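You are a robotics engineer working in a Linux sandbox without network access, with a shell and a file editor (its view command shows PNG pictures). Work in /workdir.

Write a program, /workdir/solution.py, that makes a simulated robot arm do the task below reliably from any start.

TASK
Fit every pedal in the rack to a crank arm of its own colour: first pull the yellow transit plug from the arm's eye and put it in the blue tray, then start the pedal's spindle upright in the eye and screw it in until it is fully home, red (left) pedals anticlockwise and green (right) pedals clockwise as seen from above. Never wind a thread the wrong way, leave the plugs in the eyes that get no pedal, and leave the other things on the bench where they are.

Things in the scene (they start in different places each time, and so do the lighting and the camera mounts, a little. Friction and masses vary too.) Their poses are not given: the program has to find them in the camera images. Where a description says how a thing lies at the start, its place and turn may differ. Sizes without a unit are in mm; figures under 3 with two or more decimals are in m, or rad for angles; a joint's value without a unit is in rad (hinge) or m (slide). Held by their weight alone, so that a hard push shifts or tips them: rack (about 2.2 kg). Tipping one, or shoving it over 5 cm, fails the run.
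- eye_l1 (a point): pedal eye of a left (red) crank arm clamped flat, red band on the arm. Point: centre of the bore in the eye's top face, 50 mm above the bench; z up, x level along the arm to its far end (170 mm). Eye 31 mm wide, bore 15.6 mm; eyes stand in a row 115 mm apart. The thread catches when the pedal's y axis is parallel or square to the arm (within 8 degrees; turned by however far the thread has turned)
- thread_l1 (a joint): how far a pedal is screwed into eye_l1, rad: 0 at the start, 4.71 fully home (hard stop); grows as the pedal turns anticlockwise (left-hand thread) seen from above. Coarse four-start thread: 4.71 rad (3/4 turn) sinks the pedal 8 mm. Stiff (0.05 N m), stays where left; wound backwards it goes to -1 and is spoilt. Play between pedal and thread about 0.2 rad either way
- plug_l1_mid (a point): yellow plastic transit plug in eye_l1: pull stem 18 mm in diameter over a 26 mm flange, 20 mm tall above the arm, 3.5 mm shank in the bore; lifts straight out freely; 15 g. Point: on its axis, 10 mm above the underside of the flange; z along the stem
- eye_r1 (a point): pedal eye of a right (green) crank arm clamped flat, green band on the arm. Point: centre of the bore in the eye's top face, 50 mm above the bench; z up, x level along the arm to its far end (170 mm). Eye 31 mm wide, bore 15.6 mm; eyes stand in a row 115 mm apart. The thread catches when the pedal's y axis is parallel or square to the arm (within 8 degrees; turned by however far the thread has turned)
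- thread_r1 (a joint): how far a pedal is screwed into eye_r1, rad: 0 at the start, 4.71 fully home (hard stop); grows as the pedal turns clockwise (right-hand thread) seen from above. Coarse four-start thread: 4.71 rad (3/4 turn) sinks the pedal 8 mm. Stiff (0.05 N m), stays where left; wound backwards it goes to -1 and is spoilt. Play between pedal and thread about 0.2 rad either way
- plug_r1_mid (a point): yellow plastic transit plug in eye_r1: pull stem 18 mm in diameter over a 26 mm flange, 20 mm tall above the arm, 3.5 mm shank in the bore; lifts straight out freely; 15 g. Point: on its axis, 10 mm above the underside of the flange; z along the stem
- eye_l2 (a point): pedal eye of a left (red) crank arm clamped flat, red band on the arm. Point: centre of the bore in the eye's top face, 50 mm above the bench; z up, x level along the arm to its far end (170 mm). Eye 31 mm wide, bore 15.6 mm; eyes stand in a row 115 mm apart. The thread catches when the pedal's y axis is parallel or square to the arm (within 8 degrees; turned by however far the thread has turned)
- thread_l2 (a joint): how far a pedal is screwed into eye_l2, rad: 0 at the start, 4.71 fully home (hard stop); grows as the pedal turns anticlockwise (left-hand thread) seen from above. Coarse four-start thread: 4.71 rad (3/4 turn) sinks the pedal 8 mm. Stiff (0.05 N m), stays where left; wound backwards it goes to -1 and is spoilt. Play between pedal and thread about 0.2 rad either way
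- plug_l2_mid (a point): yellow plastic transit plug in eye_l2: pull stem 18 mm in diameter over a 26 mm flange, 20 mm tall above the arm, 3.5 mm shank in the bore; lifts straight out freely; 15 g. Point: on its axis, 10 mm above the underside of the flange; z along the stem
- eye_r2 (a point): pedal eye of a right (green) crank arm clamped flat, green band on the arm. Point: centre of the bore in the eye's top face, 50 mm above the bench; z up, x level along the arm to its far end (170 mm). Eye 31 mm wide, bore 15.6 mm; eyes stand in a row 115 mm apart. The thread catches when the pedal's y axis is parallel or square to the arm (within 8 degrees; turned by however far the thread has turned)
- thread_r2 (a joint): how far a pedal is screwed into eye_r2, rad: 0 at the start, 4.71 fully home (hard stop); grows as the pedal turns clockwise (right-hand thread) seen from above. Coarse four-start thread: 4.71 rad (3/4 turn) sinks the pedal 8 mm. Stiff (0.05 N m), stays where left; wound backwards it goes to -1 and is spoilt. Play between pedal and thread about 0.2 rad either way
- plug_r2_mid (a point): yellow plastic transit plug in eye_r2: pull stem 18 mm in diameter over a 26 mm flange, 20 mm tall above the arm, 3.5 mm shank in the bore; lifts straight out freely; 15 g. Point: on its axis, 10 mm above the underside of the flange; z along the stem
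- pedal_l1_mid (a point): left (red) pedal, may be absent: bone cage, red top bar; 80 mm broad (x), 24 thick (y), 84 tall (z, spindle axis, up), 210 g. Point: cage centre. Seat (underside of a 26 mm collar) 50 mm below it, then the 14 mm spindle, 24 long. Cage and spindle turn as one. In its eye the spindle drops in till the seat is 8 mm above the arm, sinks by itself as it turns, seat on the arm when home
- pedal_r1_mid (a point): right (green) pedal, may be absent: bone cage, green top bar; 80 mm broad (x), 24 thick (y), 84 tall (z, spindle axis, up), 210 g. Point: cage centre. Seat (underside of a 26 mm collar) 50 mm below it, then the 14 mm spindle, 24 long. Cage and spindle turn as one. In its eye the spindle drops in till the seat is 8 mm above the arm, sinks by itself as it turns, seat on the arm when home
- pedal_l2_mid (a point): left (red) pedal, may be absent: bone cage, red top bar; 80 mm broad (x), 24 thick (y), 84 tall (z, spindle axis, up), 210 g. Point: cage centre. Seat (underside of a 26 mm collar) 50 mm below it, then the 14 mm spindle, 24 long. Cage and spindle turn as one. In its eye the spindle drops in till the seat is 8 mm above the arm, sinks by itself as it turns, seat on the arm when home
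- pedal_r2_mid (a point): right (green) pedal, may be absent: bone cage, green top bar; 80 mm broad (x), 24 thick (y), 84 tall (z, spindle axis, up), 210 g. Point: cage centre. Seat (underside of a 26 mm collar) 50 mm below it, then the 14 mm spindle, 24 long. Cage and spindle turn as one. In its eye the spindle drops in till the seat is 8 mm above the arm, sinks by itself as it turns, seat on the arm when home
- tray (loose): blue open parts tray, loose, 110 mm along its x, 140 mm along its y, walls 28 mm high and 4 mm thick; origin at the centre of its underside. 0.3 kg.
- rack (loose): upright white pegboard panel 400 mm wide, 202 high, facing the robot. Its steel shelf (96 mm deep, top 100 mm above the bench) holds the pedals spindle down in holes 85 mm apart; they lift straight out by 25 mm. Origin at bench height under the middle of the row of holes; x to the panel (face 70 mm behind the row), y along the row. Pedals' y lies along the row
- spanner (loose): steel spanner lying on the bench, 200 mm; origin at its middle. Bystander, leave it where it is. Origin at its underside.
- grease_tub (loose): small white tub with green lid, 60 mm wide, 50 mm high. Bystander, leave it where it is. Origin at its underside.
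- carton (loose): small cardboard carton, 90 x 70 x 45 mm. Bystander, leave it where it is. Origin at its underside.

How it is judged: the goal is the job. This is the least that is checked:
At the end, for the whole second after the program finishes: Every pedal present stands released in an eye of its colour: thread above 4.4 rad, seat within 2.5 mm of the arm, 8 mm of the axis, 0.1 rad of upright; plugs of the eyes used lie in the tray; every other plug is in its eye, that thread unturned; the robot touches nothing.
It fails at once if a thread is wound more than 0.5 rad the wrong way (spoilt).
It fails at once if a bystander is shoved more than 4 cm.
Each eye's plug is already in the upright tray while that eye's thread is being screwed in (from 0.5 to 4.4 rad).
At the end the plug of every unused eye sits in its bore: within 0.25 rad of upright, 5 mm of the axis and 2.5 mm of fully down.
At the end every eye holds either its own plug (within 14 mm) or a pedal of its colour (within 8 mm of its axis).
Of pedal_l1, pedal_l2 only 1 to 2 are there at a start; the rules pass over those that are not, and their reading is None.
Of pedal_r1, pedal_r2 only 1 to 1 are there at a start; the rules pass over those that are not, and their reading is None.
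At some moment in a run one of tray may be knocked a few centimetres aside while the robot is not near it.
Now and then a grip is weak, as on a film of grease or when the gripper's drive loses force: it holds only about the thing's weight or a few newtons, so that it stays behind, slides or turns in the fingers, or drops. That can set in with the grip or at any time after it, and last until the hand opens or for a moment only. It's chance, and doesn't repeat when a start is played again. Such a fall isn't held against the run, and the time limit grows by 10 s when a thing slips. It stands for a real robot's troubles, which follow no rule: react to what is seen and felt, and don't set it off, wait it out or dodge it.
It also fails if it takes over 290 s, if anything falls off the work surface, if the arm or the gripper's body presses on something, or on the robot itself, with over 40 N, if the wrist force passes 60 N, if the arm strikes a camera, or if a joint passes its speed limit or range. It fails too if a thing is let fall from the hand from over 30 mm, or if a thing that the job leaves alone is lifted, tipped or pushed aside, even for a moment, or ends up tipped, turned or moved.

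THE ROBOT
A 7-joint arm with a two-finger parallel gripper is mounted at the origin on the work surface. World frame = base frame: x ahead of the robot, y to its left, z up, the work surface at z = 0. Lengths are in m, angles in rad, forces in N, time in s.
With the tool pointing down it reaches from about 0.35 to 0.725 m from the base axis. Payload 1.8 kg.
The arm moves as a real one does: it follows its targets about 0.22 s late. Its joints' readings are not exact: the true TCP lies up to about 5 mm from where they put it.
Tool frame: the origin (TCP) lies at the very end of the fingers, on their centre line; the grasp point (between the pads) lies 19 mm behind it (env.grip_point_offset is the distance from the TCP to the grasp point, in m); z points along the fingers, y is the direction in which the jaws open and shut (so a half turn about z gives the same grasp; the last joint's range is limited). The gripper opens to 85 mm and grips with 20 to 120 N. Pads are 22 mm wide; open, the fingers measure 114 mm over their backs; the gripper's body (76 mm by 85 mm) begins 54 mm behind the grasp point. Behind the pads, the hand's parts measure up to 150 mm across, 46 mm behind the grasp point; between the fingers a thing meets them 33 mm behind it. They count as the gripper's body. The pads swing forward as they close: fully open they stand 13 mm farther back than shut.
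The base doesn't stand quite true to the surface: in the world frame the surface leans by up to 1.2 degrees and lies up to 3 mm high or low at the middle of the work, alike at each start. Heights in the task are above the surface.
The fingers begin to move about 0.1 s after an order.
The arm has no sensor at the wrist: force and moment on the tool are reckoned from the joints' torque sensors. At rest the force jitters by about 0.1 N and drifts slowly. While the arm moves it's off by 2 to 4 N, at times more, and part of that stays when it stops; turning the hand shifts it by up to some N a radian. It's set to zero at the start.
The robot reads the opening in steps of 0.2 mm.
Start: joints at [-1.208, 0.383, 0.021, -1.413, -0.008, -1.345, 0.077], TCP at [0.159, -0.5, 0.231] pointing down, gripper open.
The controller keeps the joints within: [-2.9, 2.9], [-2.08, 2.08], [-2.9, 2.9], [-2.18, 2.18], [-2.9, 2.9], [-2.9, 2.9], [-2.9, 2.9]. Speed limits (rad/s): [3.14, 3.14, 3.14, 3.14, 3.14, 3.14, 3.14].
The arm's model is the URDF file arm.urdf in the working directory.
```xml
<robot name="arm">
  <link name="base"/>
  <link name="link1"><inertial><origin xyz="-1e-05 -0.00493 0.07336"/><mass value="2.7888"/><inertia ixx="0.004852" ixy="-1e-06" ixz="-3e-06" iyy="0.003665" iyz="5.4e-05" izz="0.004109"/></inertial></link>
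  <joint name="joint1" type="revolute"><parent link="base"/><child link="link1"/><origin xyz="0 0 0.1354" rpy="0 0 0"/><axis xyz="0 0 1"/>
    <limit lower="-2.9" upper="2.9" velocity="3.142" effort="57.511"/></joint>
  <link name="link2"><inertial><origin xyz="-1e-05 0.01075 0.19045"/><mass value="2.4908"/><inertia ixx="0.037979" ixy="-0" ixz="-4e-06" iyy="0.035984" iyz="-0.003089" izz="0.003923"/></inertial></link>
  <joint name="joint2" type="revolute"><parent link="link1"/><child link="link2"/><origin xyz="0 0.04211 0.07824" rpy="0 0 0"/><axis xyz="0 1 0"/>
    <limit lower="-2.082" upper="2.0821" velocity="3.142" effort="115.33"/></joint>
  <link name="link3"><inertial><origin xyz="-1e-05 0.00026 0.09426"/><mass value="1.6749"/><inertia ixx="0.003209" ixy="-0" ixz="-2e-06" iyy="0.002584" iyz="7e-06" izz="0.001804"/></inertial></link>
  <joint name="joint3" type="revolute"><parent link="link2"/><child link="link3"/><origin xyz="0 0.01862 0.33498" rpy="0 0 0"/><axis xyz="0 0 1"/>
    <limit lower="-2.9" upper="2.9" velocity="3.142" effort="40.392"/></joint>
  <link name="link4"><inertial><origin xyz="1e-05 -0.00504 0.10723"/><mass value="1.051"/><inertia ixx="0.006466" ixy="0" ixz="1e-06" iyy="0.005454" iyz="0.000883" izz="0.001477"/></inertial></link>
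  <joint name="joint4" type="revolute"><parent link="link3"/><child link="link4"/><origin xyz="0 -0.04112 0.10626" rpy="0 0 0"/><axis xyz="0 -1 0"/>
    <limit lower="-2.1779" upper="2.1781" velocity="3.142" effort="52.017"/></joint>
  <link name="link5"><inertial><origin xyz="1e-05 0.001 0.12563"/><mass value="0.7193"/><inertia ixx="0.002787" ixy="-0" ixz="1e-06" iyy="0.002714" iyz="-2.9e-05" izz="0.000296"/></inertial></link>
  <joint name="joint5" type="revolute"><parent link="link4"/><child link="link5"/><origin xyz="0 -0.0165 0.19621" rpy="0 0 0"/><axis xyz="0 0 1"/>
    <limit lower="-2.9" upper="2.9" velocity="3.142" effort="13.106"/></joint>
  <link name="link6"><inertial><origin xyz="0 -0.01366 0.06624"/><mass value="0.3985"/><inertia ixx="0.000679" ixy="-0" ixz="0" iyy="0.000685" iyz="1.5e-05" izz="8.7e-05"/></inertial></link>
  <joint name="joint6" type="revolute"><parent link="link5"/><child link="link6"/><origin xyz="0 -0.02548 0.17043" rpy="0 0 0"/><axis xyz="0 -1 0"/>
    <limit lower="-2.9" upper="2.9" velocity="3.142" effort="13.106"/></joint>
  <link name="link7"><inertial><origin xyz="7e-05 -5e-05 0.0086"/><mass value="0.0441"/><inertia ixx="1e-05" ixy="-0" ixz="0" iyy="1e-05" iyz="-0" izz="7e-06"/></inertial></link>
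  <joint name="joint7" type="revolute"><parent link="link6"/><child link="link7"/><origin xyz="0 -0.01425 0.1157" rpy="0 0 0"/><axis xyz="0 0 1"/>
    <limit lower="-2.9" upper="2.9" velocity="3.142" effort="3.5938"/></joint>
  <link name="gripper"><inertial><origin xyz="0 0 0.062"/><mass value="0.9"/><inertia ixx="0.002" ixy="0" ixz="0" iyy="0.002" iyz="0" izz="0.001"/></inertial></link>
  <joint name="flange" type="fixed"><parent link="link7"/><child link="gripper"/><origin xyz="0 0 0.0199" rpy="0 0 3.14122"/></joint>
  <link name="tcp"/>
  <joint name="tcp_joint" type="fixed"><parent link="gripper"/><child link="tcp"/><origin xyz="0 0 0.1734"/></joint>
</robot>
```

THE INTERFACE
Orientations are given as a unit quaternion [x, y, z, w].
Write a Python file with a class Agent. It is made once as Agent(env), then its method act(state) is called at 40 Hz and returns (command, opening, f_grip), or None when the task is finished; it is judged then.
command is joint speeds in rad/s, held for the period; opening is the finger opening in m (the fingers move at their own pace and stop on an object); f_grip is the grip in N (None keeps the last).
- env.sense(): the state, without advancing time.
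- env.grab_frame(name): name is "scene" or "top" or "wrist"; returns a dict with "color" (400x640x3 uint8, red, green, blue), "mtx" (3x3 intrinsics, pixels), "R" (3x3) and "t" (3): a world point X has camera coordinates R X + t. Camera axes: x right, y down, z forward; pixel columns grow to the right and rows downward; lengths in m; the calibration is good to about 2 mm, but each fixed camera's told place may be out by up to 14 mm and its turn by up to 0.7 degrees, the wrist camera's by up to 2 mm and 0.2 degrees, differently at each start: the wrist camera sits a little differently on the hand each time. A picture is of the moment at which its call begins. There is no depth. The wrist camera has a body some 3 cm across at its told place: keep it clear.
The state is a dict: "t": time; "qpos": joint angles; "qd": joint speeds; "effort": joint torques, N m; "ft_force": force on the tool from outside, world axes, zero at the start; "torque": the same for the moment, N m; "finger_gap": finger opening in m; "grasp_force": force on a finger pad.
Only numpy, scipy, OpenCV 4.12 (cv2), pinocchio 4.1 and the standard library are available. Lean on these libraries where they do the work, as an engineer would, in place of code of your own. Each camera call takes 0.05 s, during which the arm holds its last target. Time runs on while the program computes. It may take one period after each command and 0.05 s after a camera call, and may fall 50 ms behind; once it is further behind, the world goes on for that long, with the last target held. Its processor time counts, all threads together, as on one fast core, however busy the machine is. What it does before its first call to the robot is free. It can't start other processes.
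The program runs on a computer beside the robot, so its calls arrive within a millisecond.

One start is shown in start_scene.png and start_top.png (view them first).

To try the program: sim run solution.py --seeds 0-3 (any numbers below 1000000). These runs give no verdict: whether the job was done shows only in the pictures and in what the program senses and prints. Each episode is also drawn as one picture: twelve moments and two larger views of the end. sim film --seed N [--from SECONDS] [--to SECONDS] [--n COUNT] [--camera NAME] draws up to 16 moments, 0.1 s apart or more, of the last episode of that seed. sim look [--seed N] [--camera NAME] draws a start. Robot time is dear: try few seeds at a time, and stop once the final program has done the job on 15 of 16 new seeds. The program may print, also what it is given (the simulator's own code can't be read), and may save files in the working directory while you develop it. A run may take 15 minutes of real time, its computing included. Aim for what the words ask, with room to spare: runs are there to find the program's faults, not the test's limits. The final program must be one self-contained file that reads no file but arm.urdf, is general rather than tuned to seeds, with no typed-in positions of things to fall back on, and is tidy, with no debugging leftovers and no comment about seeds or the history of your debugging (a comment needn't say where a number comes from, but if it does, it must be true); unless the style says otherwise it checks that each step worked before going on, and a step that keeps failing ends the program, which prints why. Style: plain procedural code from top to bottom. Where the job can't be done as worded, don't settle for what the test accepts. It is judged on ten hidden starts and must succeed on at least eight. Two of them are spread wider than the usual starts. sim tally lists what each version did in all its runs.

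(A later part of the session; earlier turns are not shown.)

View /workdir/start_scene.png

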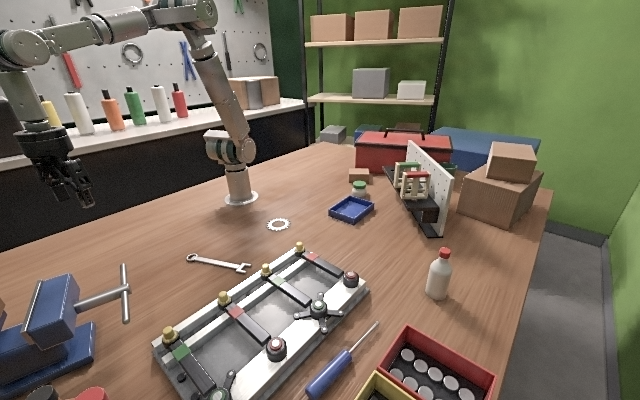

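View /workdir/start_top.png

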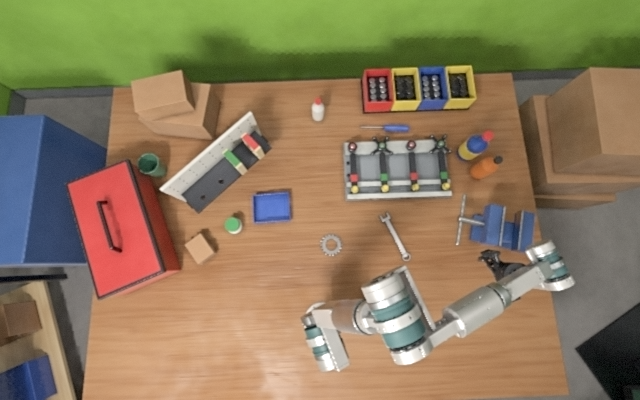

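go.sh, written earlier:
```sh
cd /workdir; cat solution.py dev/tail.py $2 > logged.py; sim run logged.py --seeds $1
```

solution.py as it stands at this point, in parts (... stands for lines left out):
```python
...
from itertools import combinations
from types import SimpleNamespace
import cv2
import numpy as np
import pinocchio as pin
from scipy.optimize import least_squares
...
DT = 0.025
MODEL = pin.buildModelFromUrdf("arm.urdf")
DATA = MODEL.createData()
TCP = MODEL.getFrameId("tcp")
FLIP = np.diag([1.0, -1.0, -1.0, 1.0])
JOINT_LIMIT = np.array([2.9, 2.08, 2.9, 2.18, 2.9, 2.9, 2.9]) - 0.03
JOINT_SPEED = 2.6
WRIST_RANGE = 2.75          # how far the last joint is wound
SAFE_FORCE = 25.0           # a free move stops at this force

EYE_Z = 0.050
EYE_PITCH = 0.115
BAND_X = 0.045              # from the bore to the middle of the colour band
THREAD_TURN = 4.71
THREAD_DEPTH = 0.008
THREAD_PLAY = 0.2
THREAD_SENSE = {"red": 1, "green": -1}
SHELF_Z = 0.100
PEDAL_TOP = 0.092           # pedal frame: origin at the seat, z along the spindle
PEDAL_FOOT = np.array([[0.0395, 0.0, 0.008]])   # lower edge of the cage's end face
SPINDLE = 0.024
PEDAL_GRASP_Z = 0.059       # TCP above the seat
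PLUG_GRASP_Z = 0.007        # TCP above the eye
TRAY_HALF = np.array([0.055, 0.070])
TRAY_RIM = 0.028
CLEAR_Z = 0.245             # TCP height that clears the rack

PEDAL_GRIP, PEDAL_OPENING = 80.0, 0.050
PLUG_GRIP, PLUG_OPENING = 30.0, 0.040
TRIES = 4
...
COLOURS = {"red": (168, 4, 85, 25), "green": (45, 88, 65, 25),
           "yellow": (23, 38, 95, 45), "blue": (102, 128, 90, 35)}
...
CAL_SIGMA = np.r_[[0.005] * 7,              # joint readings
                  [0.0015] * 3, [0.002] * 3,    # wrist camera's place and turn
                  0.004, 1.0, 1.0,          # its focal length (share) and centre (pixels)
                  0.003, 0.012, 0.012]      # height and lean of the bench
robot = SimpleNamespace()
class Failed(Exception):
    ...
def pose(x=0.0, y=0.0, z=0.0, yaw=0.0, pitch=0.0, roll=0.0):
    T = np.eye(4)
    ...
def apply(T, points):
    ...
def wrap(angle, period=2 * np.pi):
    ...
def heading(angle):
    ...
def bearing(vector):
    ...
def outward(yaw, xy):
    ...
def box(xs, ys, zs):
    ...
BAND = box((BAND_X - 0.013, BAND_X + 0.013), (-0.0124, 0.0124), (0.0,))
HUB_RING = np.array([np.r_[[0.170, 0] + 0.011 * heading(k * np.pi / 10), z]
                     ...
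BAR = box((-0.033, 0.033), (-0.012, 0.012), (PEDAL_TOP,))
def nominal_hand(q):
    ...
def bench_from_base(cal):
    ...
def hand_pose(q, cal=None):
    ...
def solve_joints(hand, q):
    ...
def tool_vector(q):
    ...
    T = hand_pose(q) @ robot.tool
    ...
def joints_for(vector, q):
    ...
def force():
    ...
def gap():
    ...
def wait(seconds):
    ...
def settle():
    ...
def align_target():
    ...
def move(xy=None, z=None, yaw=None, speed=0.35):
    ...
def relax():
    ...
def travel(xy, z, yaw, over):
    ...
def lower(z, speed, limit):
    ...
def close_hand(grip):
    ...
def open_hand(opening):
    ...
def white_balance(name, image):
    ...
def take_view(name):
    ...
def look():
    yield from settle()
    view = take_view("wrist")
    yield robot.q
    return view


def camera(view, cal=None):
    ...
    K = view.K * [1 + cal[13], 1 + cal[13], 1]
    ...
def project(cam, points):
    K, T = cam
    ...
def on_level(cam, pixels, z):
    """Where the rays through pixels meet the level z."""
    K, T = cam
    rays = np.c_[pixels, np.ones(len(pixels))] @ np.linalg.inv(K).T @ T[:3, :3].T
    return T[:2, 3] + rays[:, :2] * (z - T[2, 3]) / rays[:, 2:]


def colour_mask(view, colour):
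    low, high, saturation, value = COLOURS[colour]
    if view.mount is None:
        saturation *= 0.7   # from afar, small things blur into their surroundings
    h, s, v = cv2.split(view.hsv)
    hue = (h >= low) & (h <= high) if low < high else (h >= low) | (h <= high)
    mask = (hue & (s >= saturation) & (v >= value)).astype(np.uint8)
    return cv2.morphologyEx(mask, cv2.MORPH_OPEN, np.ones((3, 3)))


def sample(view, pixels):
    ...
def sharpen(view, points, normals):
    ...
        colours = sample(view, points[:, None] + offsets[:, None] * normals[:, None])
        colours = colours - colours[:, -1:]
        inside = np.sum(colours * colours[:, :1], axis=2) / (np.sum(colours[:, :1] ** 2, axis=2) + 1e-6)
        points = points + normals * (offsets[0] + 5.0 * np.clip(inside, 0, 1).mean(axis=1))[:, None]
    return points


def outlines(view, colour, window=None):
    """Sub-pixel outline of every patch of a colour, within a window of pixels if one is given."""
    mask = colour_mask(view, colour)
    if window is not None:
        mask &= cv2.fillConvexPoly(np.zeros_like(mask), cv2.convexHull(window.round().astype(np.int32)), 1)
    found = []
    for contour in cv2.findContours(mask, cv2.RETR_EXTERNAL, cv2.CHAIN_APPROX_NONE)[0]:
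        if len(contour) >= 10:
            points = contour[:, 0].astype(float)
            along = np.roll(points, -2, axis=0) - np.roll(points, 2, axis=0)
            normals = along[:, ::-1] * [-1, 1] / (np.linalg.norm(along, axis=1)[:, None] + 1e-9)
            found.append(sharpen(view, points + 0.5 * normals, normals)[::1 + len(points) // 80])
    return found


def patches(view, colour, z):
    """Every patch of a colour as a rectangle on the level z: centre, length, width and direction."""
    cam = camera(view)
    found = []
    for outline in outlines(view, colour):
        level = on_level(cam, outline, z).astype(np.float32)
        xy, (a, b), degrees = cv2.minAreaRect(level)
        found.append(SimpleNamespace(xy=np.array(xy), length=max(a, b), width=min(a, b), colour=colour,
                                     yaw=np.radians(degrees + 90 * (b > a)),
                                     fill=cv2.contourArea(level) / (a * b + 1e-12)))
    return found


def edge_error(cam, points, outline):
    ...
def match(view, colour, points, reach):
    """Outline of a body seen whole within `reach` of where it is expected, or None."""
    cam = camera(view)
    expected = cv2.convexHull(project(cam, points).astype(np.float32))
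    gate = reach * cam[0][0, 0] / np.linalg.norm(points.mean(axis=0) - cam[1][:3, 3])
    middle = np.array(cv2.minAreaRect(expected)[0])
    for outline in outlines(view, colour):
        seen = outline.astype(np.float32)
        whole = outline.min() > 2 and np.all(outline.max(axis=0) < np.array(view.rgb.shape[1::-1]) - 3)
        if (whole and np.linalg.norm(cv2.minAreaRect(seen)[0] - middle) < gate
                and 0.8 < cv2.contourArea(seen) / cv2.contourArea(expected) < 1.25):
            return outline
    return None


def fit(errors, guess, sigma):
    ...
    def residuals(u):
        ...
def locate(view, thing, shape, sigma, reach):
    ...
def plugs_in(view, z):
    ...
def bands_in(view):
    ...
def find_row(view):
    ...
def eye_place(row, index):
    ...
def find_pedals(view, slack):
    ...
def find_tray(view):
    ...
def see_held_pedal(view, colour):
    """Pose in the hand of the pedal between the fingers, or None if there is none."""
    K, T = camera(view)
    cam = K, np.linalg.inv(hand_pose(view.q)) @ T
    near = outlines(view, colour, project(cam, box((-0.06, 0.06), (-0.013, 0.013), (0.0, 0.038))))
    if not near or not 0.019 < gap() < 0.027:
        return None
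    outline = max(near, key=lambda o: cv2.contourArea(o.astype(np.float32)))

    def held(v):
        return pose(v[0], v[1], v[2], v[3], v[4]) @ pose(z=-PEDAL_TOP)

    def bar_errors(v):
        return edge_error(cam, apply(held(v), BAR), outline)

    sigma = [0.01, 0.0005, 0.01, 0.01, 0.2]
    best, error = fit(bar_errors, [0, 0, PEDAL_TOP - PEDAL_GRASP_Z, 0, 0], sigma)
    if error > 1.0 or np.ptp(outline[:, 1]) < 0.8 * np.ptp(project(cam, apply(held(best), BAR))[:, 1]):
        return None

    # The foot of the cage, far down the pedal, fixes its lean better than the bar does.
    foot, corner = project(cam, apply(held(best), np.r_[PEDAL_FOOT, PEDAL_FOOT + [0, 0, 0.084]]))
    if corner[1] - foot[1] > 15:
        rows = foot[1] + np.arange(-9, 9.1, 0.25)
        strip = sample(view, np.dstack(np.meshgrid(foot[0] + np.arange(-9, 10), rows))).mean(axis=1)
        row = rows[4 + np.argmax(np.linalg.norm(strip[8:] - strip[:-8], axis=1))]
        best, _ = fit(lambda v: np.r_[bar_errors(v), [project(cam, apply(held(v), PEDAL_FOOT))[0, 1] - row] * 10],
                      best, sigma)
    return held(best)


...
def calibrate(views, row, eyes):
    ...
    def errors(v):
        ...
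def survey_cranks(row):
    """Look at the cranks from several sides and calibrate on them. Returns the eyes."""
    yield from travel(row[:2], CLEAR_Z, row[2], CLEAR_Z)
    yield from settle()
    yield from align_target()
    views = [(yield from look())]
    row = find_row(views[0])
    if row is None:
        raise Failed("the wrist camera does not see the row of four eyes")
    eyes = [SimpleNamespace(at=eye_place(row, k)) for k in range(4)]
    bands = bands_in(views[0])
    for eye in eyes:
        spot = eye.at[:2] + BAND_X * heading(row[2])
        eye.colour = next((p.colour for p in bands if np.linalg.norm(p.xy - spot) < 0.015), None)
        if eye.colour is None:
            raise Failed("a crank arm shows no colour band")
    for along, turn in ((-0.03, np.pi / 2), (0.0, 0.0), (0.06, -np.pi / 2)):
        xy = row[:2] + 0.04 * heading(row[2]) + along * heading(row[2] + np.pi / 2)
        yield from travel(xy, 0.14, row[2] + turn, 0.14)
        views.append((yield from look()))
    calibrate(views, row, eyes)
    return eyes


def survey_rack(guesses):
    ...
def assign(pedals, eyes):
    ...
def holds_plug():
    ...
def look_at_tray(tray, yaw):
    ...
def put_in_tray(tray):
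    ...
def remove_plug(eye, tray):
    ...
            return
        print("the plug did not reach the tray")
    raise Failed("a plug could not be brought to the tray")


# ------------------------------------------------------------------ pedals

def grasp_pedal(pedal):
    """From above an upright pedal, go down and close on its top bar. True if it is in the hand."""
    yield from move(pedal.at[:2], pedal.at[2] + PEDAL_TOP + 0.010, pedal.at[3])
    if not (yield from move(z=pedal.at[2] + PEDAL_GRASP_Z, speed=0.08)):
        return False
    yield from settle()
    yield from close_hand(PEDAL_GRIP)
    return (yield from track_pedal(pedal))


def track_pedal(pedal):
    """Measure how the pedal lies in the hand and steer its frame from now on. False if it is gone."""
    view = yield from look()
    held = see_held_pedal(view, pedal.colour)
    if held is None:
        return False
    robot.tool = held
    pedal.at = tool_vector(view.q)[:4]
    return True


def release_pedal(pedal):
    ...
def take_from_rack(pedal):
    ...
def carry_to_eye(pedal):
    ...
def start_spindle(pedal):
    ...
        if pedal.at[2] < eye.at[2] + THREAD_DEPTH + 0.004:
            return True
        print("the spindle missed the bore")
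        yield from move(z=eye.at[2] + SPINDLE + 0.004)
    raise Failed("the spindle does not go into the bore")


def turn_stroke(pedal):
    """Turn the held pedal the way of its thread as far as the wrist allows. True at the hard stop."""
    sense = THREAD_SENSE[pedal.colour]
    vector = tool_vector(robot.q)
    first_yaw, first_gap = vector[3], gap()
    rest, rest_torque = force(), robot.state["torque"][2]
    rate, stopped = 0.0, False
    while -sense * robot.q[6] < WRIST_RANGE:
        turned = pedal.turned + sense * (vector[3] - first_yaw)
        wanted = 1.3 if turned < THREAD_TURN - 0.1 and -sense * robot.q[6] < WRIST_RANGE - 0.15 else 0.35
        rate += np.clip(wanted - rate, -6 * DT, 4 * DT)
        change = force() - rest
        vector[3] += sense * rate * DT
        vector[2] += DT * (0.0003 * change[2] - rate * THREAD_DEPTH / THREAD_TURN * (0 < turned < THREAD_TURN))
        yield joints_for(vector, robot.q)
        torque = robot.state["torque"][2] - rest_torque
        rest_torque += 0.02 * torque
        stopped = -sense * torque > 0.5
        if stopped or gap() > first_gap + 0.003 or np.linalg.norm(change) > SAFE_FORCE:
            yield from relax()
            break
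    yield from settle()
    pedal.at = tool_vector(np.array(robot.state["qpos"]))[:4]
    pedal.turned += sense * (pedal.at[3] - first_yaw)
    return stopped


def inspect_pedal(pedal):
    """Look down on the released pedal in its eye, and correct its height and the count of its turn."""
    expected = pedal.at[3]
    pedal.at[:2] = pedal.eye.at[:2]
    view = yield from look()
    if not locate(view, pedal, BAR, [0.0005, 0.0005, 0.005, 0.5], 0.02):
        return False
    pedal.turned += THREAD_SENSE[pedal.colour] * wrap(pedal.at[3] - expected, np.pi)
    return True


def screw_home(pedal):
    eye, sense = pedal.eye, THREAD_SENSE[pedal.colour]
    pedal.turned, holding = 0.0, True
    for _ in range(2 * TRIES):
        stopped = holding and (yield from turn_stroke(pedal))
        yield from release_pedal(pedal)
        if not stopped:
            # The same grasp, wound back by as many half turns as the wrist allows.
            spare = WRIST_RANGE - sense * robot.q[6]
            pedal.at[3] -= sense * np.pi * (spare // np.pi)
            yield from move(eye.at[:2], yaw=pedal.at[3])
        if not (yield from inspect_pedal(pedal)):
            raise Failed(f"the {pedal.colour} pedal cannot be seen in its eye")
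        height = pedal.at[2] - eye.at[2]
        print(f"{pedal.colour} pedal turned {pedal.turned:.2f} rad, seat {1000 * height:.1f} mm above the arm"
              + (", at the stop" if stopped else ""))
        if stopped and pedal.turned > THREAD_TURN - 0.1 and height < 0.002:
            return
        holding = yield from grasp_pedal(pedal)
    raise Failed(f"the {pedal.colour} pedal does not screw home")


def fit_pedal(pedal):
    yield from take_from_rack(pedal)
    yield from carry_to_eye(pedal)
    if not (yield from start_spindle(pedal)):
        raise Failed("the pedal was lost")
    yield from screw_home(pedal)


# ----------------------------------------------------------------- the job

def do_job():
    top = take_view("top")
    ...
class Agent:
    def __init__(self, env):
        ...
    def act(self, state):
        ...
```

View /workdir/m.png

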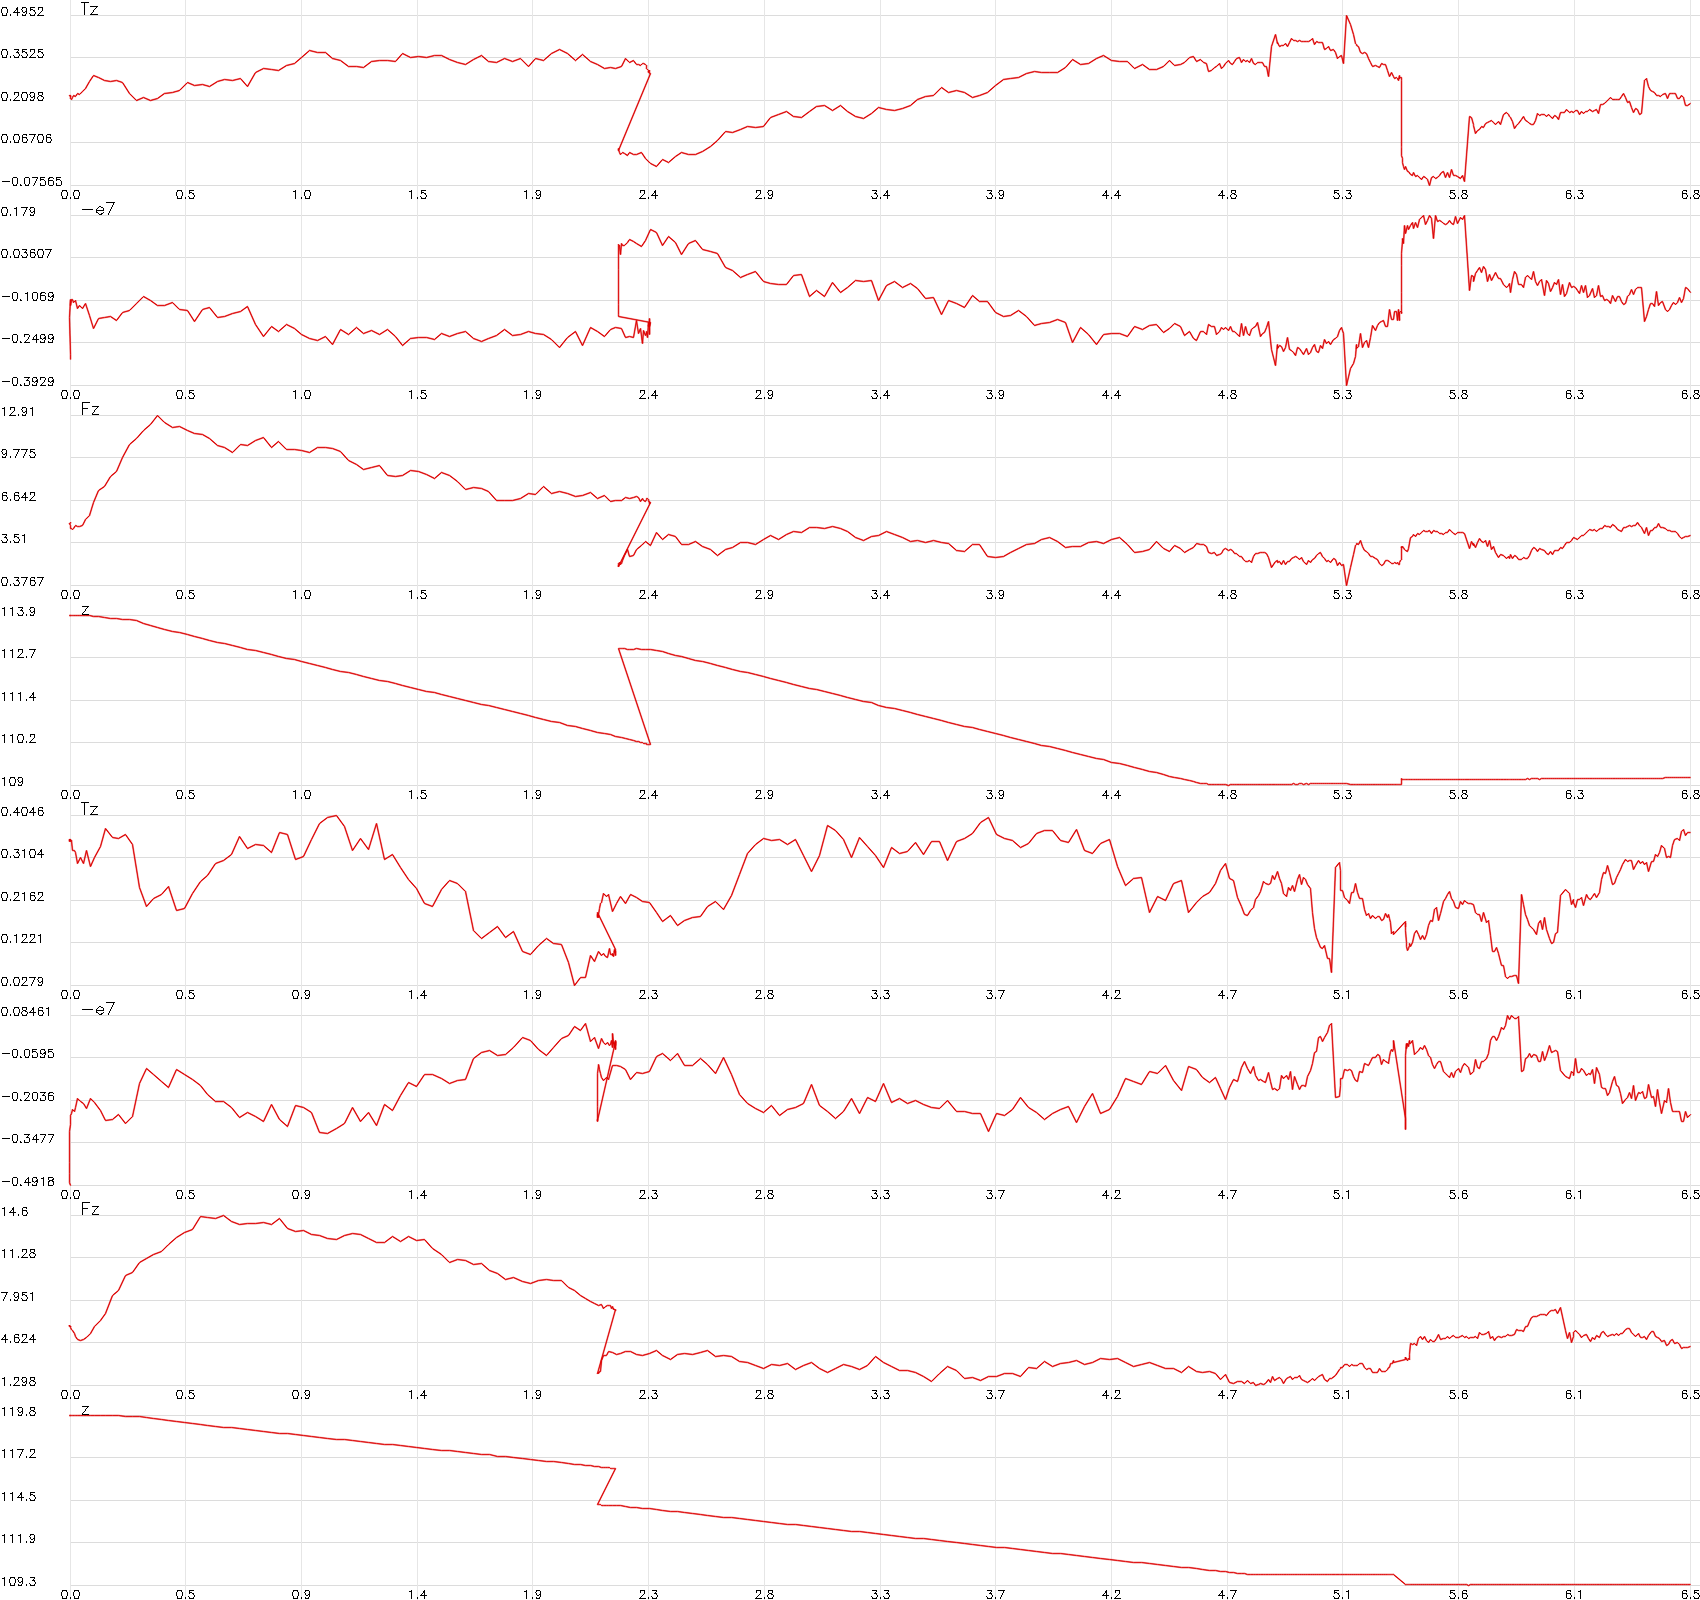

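```bash
cd /workdir; python3 - <<'E'
exec(open('/workdir/dev/ed.py').read())
rep("PEDAL_GRASP_Z = 0.059","PEDAL_GRASP_Z = 0.060")
rep('''THREAD_PLAY = 0.2
''','''THREAD_PLAY = 0.2
FULL_TURN = THREAD_TURN + THREAD_PLAY
''')
between('def colour_mask','    h, s, v','''def colour_mask(view, colour, pale=False):
    """Pixels of a colour; `pale` also lets in those that glare has washed out."""
    low, high, saturation, value = COLOURS[colour]
    if pale:
        saturation *= 0.4
    elif view.mount is None:
        saturation *= 0.7   # from afar, small things blur into their surroundings
''')
rep("def outlines(view, colour, window=None):","def outlines(view, colour, pale=False, window=None):")
rep("mask = colour_mask(view, colour)","mask = colour_mask(view, colour, pale)")
rep("outlines(view, colour, project(cam","outlines(view, colour, True, project(cam")
between("    for outline in outlines(view, colour):\n        seen","def fit(",'''    window = middle + (expected[:, 0] - middle) * 1.1 + box((-gate, gate), (-gate, gate), (0,))[:, None, :2]
    size = np.array(view.rgb.shape[1::-1])
    candidates = []
    for pale in (False, True):
        for outline in outlines(view, colour, pale, window.reshape(-1, 2)):
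            seen = outline.astype(np.float32)
            misfit = abs(cv2.contourArea(seen) / cv2.contourArea(expected) - 1)
            if (misfit < 0.2 and outline.min() > 2 and np.all(outline.max(axis=0) < size - 3)
                    and np.linalg.norm(cv2.minAreaRect(seen)[0] - middle) < gate):
                raggedness = 1 - cv2.contourArea(seen) / cv2.contourArea(cv2.convexHull(seen))
                candidates.append((raggedness + 0.3 * misfit + 0.01 * pale, outline))
    return min(candidates, key=lambda c: c[0])[1] if candidates else None


''')
between("def grasp_pedal","def track_pedal",'''def holds_pedal():
    return 0.019 < gap() < 0.027


def grasp_pedal(pedal):
    """From above an upright pedal, go down and close on its top bar. True if it is in the hand."""
    yield from move(pedal.at[:2], pedal.at[2] + PEDAL_TOP + 0.010, pedal.at[3])
    if not (yield from move(z=pedal.at[2] + PEDAL_GRASP_Z, speed=0.08)):
        return False
    yield from settle()
    pedal.free_force = force()
    yield from close_hand(PEDAL_GRIP)
    robot.tool = pose(z=-PEDAL_GRASP_Z)
    return holds_pedal()


''')
rep("if not near or not 0.019 < gap() < 0.027:","if not near:")
rep("held = see_held_pedal(view, pedal.colour)","held = see_held_pedal(view, pedal.colour) if holds_pedal() else None")
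rep('''        yield from settle()
        if not (yield from lower(eye.at[2] + SPINDLE''','''        yield from settle()
        pedal.free_force = force()
        if not (yield from lower(eye.at[2] + SPINDLE''')
between("def turn_stroke","def inspect_pedal",'''def turn_stroke(pedal):
    """Turn the held pedal the way of its thread, until it is home or the wrist is wound up.

    The stop takes less torque than the joints can feel, so the turn is ended by its angle.
    """
    sense = THREAD_SENSE[pedal.colour]
    vector = tool_vector(robot.q)
    first_yaw, first_gap = vector[3], gap()
    angle = min(FULL_TURN - pedal.turned, WRIST_RANGE + sense * robot.q[6])
    done, rate = 0.0, 0.0
    while done < angle:
        rate = min(1.2, rate + 3 * DT, 0.05 + np.sqrt(4 * (angle - done)))
        done += rate * DT
        change = force() - pedal.free_force
        sinking = rate * THREAD_DEPTH / THREAD_TURN if pedal.turned + done > THREAD_PLAY else 0.0
        vector[2] += DT * (0.0004 * (change[2] - 3.5) - sinking)
        vector[3] = first_yaw + sense * done
        yield joints_for(vector, robot.q)
        if gap() > first_gap + 0.003 or np.linalg.norm(change) > SAFE_FORCE:
            print("the turn is broken off: the pedal twists in the fingers or binds")
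            yield from relax()
            break
    yield from settle()
    pedal.at = tool_vector(np.array(robot.state["qpos"]))[:4]
    pedal.turned += sense * (pedal.at[3] - first_yaw)


''')
between("def screw_home","def fit_pedal",'''def screw_home(pedal):
    eye, sense = pedal.eye, THREAD_SENSE[pedal.colour]
    pedal.turned = sense * wrap(pedal.at[3] - eye.at[3], np.pi / 2)
    holding = robot.tool[2, 2] > np.cos(0.06)   # a pedal that leans in the hand is grasped afresh first
    for _ in range(2 * TRIES):
        if holding:
            yield from turn_stroke(pedal)
        driven = pedal.turned
        yield from release_pedal(pedal)

        # The same grasp, wound back by half turns until the wrist has room for the rest.
        wrist = sense * (robot.q[6] + tool_vector(robot.q)[3] - pedal.at[3])
        while FULL_TURN - driven > WRIST_RANGE + wrist + 0.05 and wrist + np.pi < WRIST_RANGE + 0.1:
            pedal.at[3] -= sense * np.pi
            wrist += np.pi
        yield from move(eye.at[:2], yaw=pedal.at[3])
        if not (yield from inspect_pedal(pedal)):
            raise Failed(f"the {pedal.colour} pedal cannot be seen in its eye")
        height = pedal.at[2] - eye.at[2]
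        print(f"{pedal.colour} pedal turned {pedal.turned:.2f} rad, seat {1000 * height:.1f} mm above the arm")
        if driven > FULL_TURN - 0.06 and pedal.turned > FULL_TURN - THREAD_PLAY:
            if height < 0.0023:
                return
            pedal.turned -= np.pi / 2   # still high: the thread caught one start late
        holding = yield from grasp_pedal(pedal)
    raise Failed(f"the {pedal.colour} pedal does not screw home")


''')
save()
E
bash dev/go.sh 1-3
```

```text
seed 1: ran (91.23 s, 0.21 s of it while the program computed)
  peaks (forces smoothed over 0.04 s; joint_speed as a share of its limit): {'wrist_N': 8.11, 'joint_speed': 0.78}
  printed:
    8.5 calibrated on 18 sightings, median error 0.23 px
    13.6 pedals in the rack: red, green
    17.0    locate red True [ 0.  -0.2 -0.  -0. ] [ 496.1 -310.    50.    71.1]
    25.3 plug of a red eye is in the tray
    27.4    locate green True [ 0.6  0.5 -0.1  0. ] [480.3 -79.9  49.9  71.1]
    36.0 plug of a green eye is in the tray
    38.5    locate red True [-0.8  0.5  0.1  1.9] [536.  332.7 100.1 744.5]
    41.2    held (array([ -0. ,   0.1, -59.1,   0. ,  -0.1,  -0.3]), 'seat', array([535.5, 334. , 135.8]))
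    44.9    held (array([ -0. ,  -0.1, -59.1,   0. ,  -0.1,  -0.1]), 'seat', array([ 496.9, -310.5,   90. ]))
    48.3    held (array([ -0.1,  -0.1, -59.2,   0. ,  -0.1,   0. ]), 'seat', array([ 497. , -309.6,   58.8]))
    54.9    locate red True [  -1.4   -0.5    0.7 -180.4] [  494.7  -310.6    56.4 -1047.2]
    54.9 red pedal turned 2.02 rad, seat 6.5 mm above the arm
    61.3    locate red True [ -0.2  -0.1  -1.2 -68.1] [ 495.9 -310.1   51.2 1769.9]
    61.3 red pedal turned 4.84 rad, seat 1.2 mm above the arm
    64.0    locate green True [ 0.5 -1.6 -0.4  3.3] [650.3 206.3  99.6 741.2]
    66.7    held (array([  0.1,  -0.1, -59. ,   0. ,  -0.1,  -0.3]), 'seat', array([650.7, 206.8, 135.8]))
    69.7    held (array([  2.2,  -0.4, -57.8,   0. ,  -1. ,   0.3]), 'seat', array([483.5, -78.5,  91.1]))
    71.8    held (array([  0.1,  -0.4, -58.8,   0. ,  -0.1,   0.3]), 'seat', array([479.5, -79.4,  70.5]))
    71.8 the spindle missed the bore
    72.5    held (array([  1.7,  -0.3, -58. ,  -0. ,  -0.8,   0.1]), 'seat', array([480.6, -77.1,  77.6]))
    75.9    held (array([  0.1,  -0.4, -58.9,  -0. ,  -0.1,   0.4]), 'seat', array([480.1, -80. ,  59.1]))
    83.1    locate green True [  0.1  -0.4  -1.9 160.2] [480.3 -80.3  53.7 486.3]
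    83.1 green pedal turned 2.72 rad, seat 3.8 mm above the arm
    88.9    locate green True [ 0.2 -0.2 -0.1 76.7] [  480.5   -80.1    50.5 -1619.8]
    88.9 green pedal turned 4.83 rad, seat 0.7 mm above the arm
    89.9 all pedals are home
    89.9 dev/run_a6d8.pkl [ 0.     -0.0024  0.0002  0.0007 -0.0002  0.0019  0.0035  0.0005 -0.0006 -0.0005  0.0005  0.      0.0009  0.0002 -0.3028  0.1426  0.0012 -0.012   0.0056]
seed 2: ran (148.15 s, 0.28 s of it while the program computed)
  peaks (forces smoothed over 0.04 s; joint_speed as a share of its limit): {'wrist_N': 14.92, 'joint_speed': 0.77}
  printed:
    8.4 calibrated on 18 sightings, median error 0.24 px
    13.4 pedals in the rack: red, green, red
    16.5    locate red True [ 0.   0.4 -0.  -0. ] [ 429.  -117.6   50.   -51.8]
    24.7 plug of a red eye is in the tray
    27.1    locate green True [ 0.1  0.  -0.1 -0. ] [ 423.2 -232.8   49.9  -51.8]
    35.8 plug of a green eye is in the tray
    38.1    locate red True [ 0.1 -0.3  0.  -0.2] [ 417.2 -347.9   50.   -51.9]
    46.8 plug of a red eye is in the tray
    49.4    locate red True [2.9 2.6 2.6 2.8] [640.6 113.8 102.6 485.6]
    52.1    held (array([ -0.4,   0.1, -57.8,   0. ,   0.8,   0.4]), 'seat', array([640.3, 114.4, 137. ]))
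    55.1    held (array([ -2.1,   0.5, -58.7,   0. ,   1.4,  -0.8]), 'seat', array([ 428.1, -117. ,   88.6]))
    56.4    held (array([ -1.1,   0.5, -58.2,   0. ,   1. ,  -0.9]), 'seat', array([ 431. , -117.5,   78. ]))
    56.4 the spindle missed the bore
    56.9    held (array([ -1.3,   0.4, -58.7,   0. ,   1. ,  -0.6]), 'seat', array([ 430.7, -117.4,   77.5]))
    58.3    held (array([ -1.2,   0.5, -58.7,   0. ,   1. ,  -0.8]), 'seat', array([ 431.1, -117.4,   77.2]))
    58.3 the spindle missed the bore
    58.9    held (array([ -1. ,   0.5, -58.5,   0. ,   0.9,  -0.7]), 'seat', array([ 431. , -117.4,   77.7]))
    60.2    held (array([ -1.1,   0.4, -59.2,   0. ,   0.8,  -0.6]), 'seat', array([ 431.3, -117.4,   76.7]))
    60.2 the spindle missed the bore
    61.0    held (array([ -0.8,   0.5, -58.6,   0. ,   0.7,  -0.7]), 'seat', array([ 431.2, -117.4,   78. ]))
    62.3    held (array([ -1.1,   0.5, -58.5,   0. ,   0.9,  -0.7]), 'seat', array([ 431.7, -117.1,   77.6]))
    62.3 the spindle missed the bore
    62.9    held (array([ -1.4,   0.4, -58.7,   0. ,   1.1,  -0.6]), 'seat', array([ 431.4, -117.1,   77.6]))
    64.1    held (array([ -1.2,   0.4, -59.6,   0. ,   0.7,  -0.5]), 'seat', array([ 431.5, -117.1,   76.5]))
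    64.1 the spindle missed the bore
    64.8    held (array([ -0.7,   0.6, -58.6,   0. ,   0.7,  -0.7]), 'seat', array([ 431.9, -115.7,   78.2]))
    66.4    held (array([ -1.5,   0.5, -59.2,   0. ,   1. ,  -0.7]), 'seat', array([ 431. , -115.4,   77.1]))
    66.4 the spindle missed the bore
    67.3    held (array([ -1.4,   0.2, -59.4,   0. ,   0.9,  -0.3]), 'seat', array([ 430.5, -116. ,   77.5]))
    68.4    held (array([ -0.7,   0.5, -58. ,   0. ,   0.8,  -0.7]), 'seat', array([ 431.3, -117.2,   78.4]))
    68.4 the spindle missed the bore
    69.0    held (array([ -1.2,   0.2, -58.7,   0. ,   0.9,  -0.3]), 'seat', array([ 430.7, -117.5,   77.7]))
    70.4    held (array([ -1.2,   0.5, -58.7,   0. ,   0.9,  -0.8]), 'seat', array([ 431.2, -117.3,   77.4]))
    70.4 the spindle missed the bore
    71.0    held (array([ -1.4,   0.4, -58.2,   0. ,   1.2,  -0.6]), 'seat', array([ 430.6, -117.3,   78.1]))
    72.4    held (array([ -1.3,   0.6, -58.3,   0. ,   1.1,  -0.8]), 'seat', array([ 432.8, -117.8,   78.2]))
    72.4 the spindle missed the bore
    73.0    held (array([ -1. ,   0.5, -58.2,   0. ,   0.9,  -0.9]), 'seat', array([ 432.9, -117.7,   78.5]))
    74.3    held (array([ -1.4,   0.5, -58.8,   0. ,   1. ,  -0.7]), 'seat', array([ 432.7, -117.8,   77.7]))
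    74.3 the spindle missed the bore
    74.9    held (array([ -1.8,   0.4, -60.5,   0. ,   0.8,  -0.3]), 'seat', array([ 432.1, -117.9,   76.2]))
    76.5    held (array([ -1. ,   0.4, -59.8,   0. ,   0.5,  -0.6]), 'seat', array([ 431.6, -113.6,   76.8]))
    76.5 the spindle missed the bore
    77.3    held (array([ -2. ,   0.5, -58.8,   0. ,   1.3,  -0.7]), 'seat', array([ 429.7, -112.6,   78.4]))
    78.7    held (array([ -0.6,   0.3, -58.5,   0. ,   0.6,  -0.4]), 'seat', array([ 432. , -114.4,   78. ]))
    78.7 the spindle missed the bore
    79.5    held (array([ -1.1,   0.5, -58.9,   0. ,   0.8,  -0.7]), 'seat', array([ 430.1, -114.1,   77.3]))
    82.6    held (array([ -1.2,   0.4, -59.1,   0. ,   0.9,  -0.6]), 'seat', array([ 428.1, -116. ,   61.7]))
    89.5    locate red True [   0.3   -0.2   -2.1 -104.7] [ 429.3 -117.8   55.6 -683.2]
    89.5 red pedal turned 2.51 rad, seat 5.6 mm above the arm
    95.4    locate red True [ -0.4   0.5  -0.1 -83. ] [ 428.7 -117.1   52.2 1628.8]
    95.4 red pedal turned 4.83 rad, seat 2.2 mm above the arm
    97.7    locate green True [-1.6  1.6 -0.6 16.3] [600.3 188.4  99.4 498.3]
    100.3    held (array([  0.6,   0.1, -58.5,   0. ,  -0.3,   0. ]), 'seat', array([600.6, 190.3, 136.4]))
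    103.6    held (array([  0.1,   0.1, -58.6,   0. ,  -0. ,   0.1]), 'seat', array([ 423.7, -232.9,   89.8]))
    106.9    held (array([  0.1,   0.3, -58.3,   0. ,   0. ,  -0.5]), 'seat', array([ 424.1, -232. ,   59.2]))
    114.2    locate green True [ -0.7   0.1  -0.5 119.2] [ 422.5 -232.7   54.    93.3]
    114.2 green pedal turned 3.00 rad, seat 4.1 mm above the arm
    119.8    locate green True [-0.1  0.4  0.2 67.6] [  423.1  -232.4    51.6 -1750.7]
    119.8 green pedal turned 4.84 rad, seat 1.7 mm above the arm
    122.7    locate red True [-1.8  2.3  0.6  3.2] [520.8 338.9 100.6 491.3]
    125.4    held (array([  0.5,   0.1, -58.9,  -0. ,  -0.1,   0.1]), 'seat', array([520.7, 340.5, 136. ]))
    129.3    held (array([  0.5,   0.4, -59.1,   0. ,  -0.2,  -0.2]), 'seat', array([ 418.2, -347.7,   89.8]))
    132.7    held (array([  0.4,   0.3, -59.2,   0. ,  -0.2,  -0.2]), 'seat', array([ 418.2, -347.6,   59.2]))
    139.4    locate red True [   0.2    0.4   -0.2 -152.9] [  417.4  -347.5    55.8 -1154.2]
    139.4 red pedal turned 2.04 rad, seat 5.8 mm above the arm
    145.7    locate red True [ -0.1  -0.   -0.7 -78.6] [ 417.1 -348.    51.  1637.5]
    145.7 red pedal turned 4.83 rad, seat 1.0 mm above the arm
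    146.7 all pedals are home
    146.7 dev/run_6596.pkl [ 0.     -0.0026  0.0003  0.0011  0.0009  0.0012  0.0028 -0.0009 -0.0011 -0.0007  0.0003 -0.0011  0.0008  0.0003  0.1399  0.0452  0.0013 -0.013   0.006 ]
seed 3: ran (18.13 s, 0.13 s of it while the program computed)
  peaks (forces smoothed over 0.04 s; joint_speed as a share of its limit): {'wrist_N': 2.05, 'joint_speed': 0.76}
  printed:
    8.4 calibrated on 17 sightings, median error 0.22 px
    13.4 pedals in the rack: red, red, green
    16.8    locate red True [ 0.6  0.8 -0.   0. ] [451.2 -48.2  50.   20.4]
    16.8 giving up: a plug was lost
    16.8 dev/run_fa5d.pkl [-0.     -0.0019  0.0006  0.002   0.0001  0.003   0.0016 -0.0005  0.0003 -0.0001  0.0002 -0.0006  0.0014  0.0015 -0.1378  0.0556  0.0007 -0.0135  0.0054]
seed 1 drawn, picture: /workdir/pics/film_8_1.png
seed 2 drawn, picture: /workdir/pics/film_8_2.png
seed 3 drawn, picture: /workdir/pics/film_8_3.png
3 run
```

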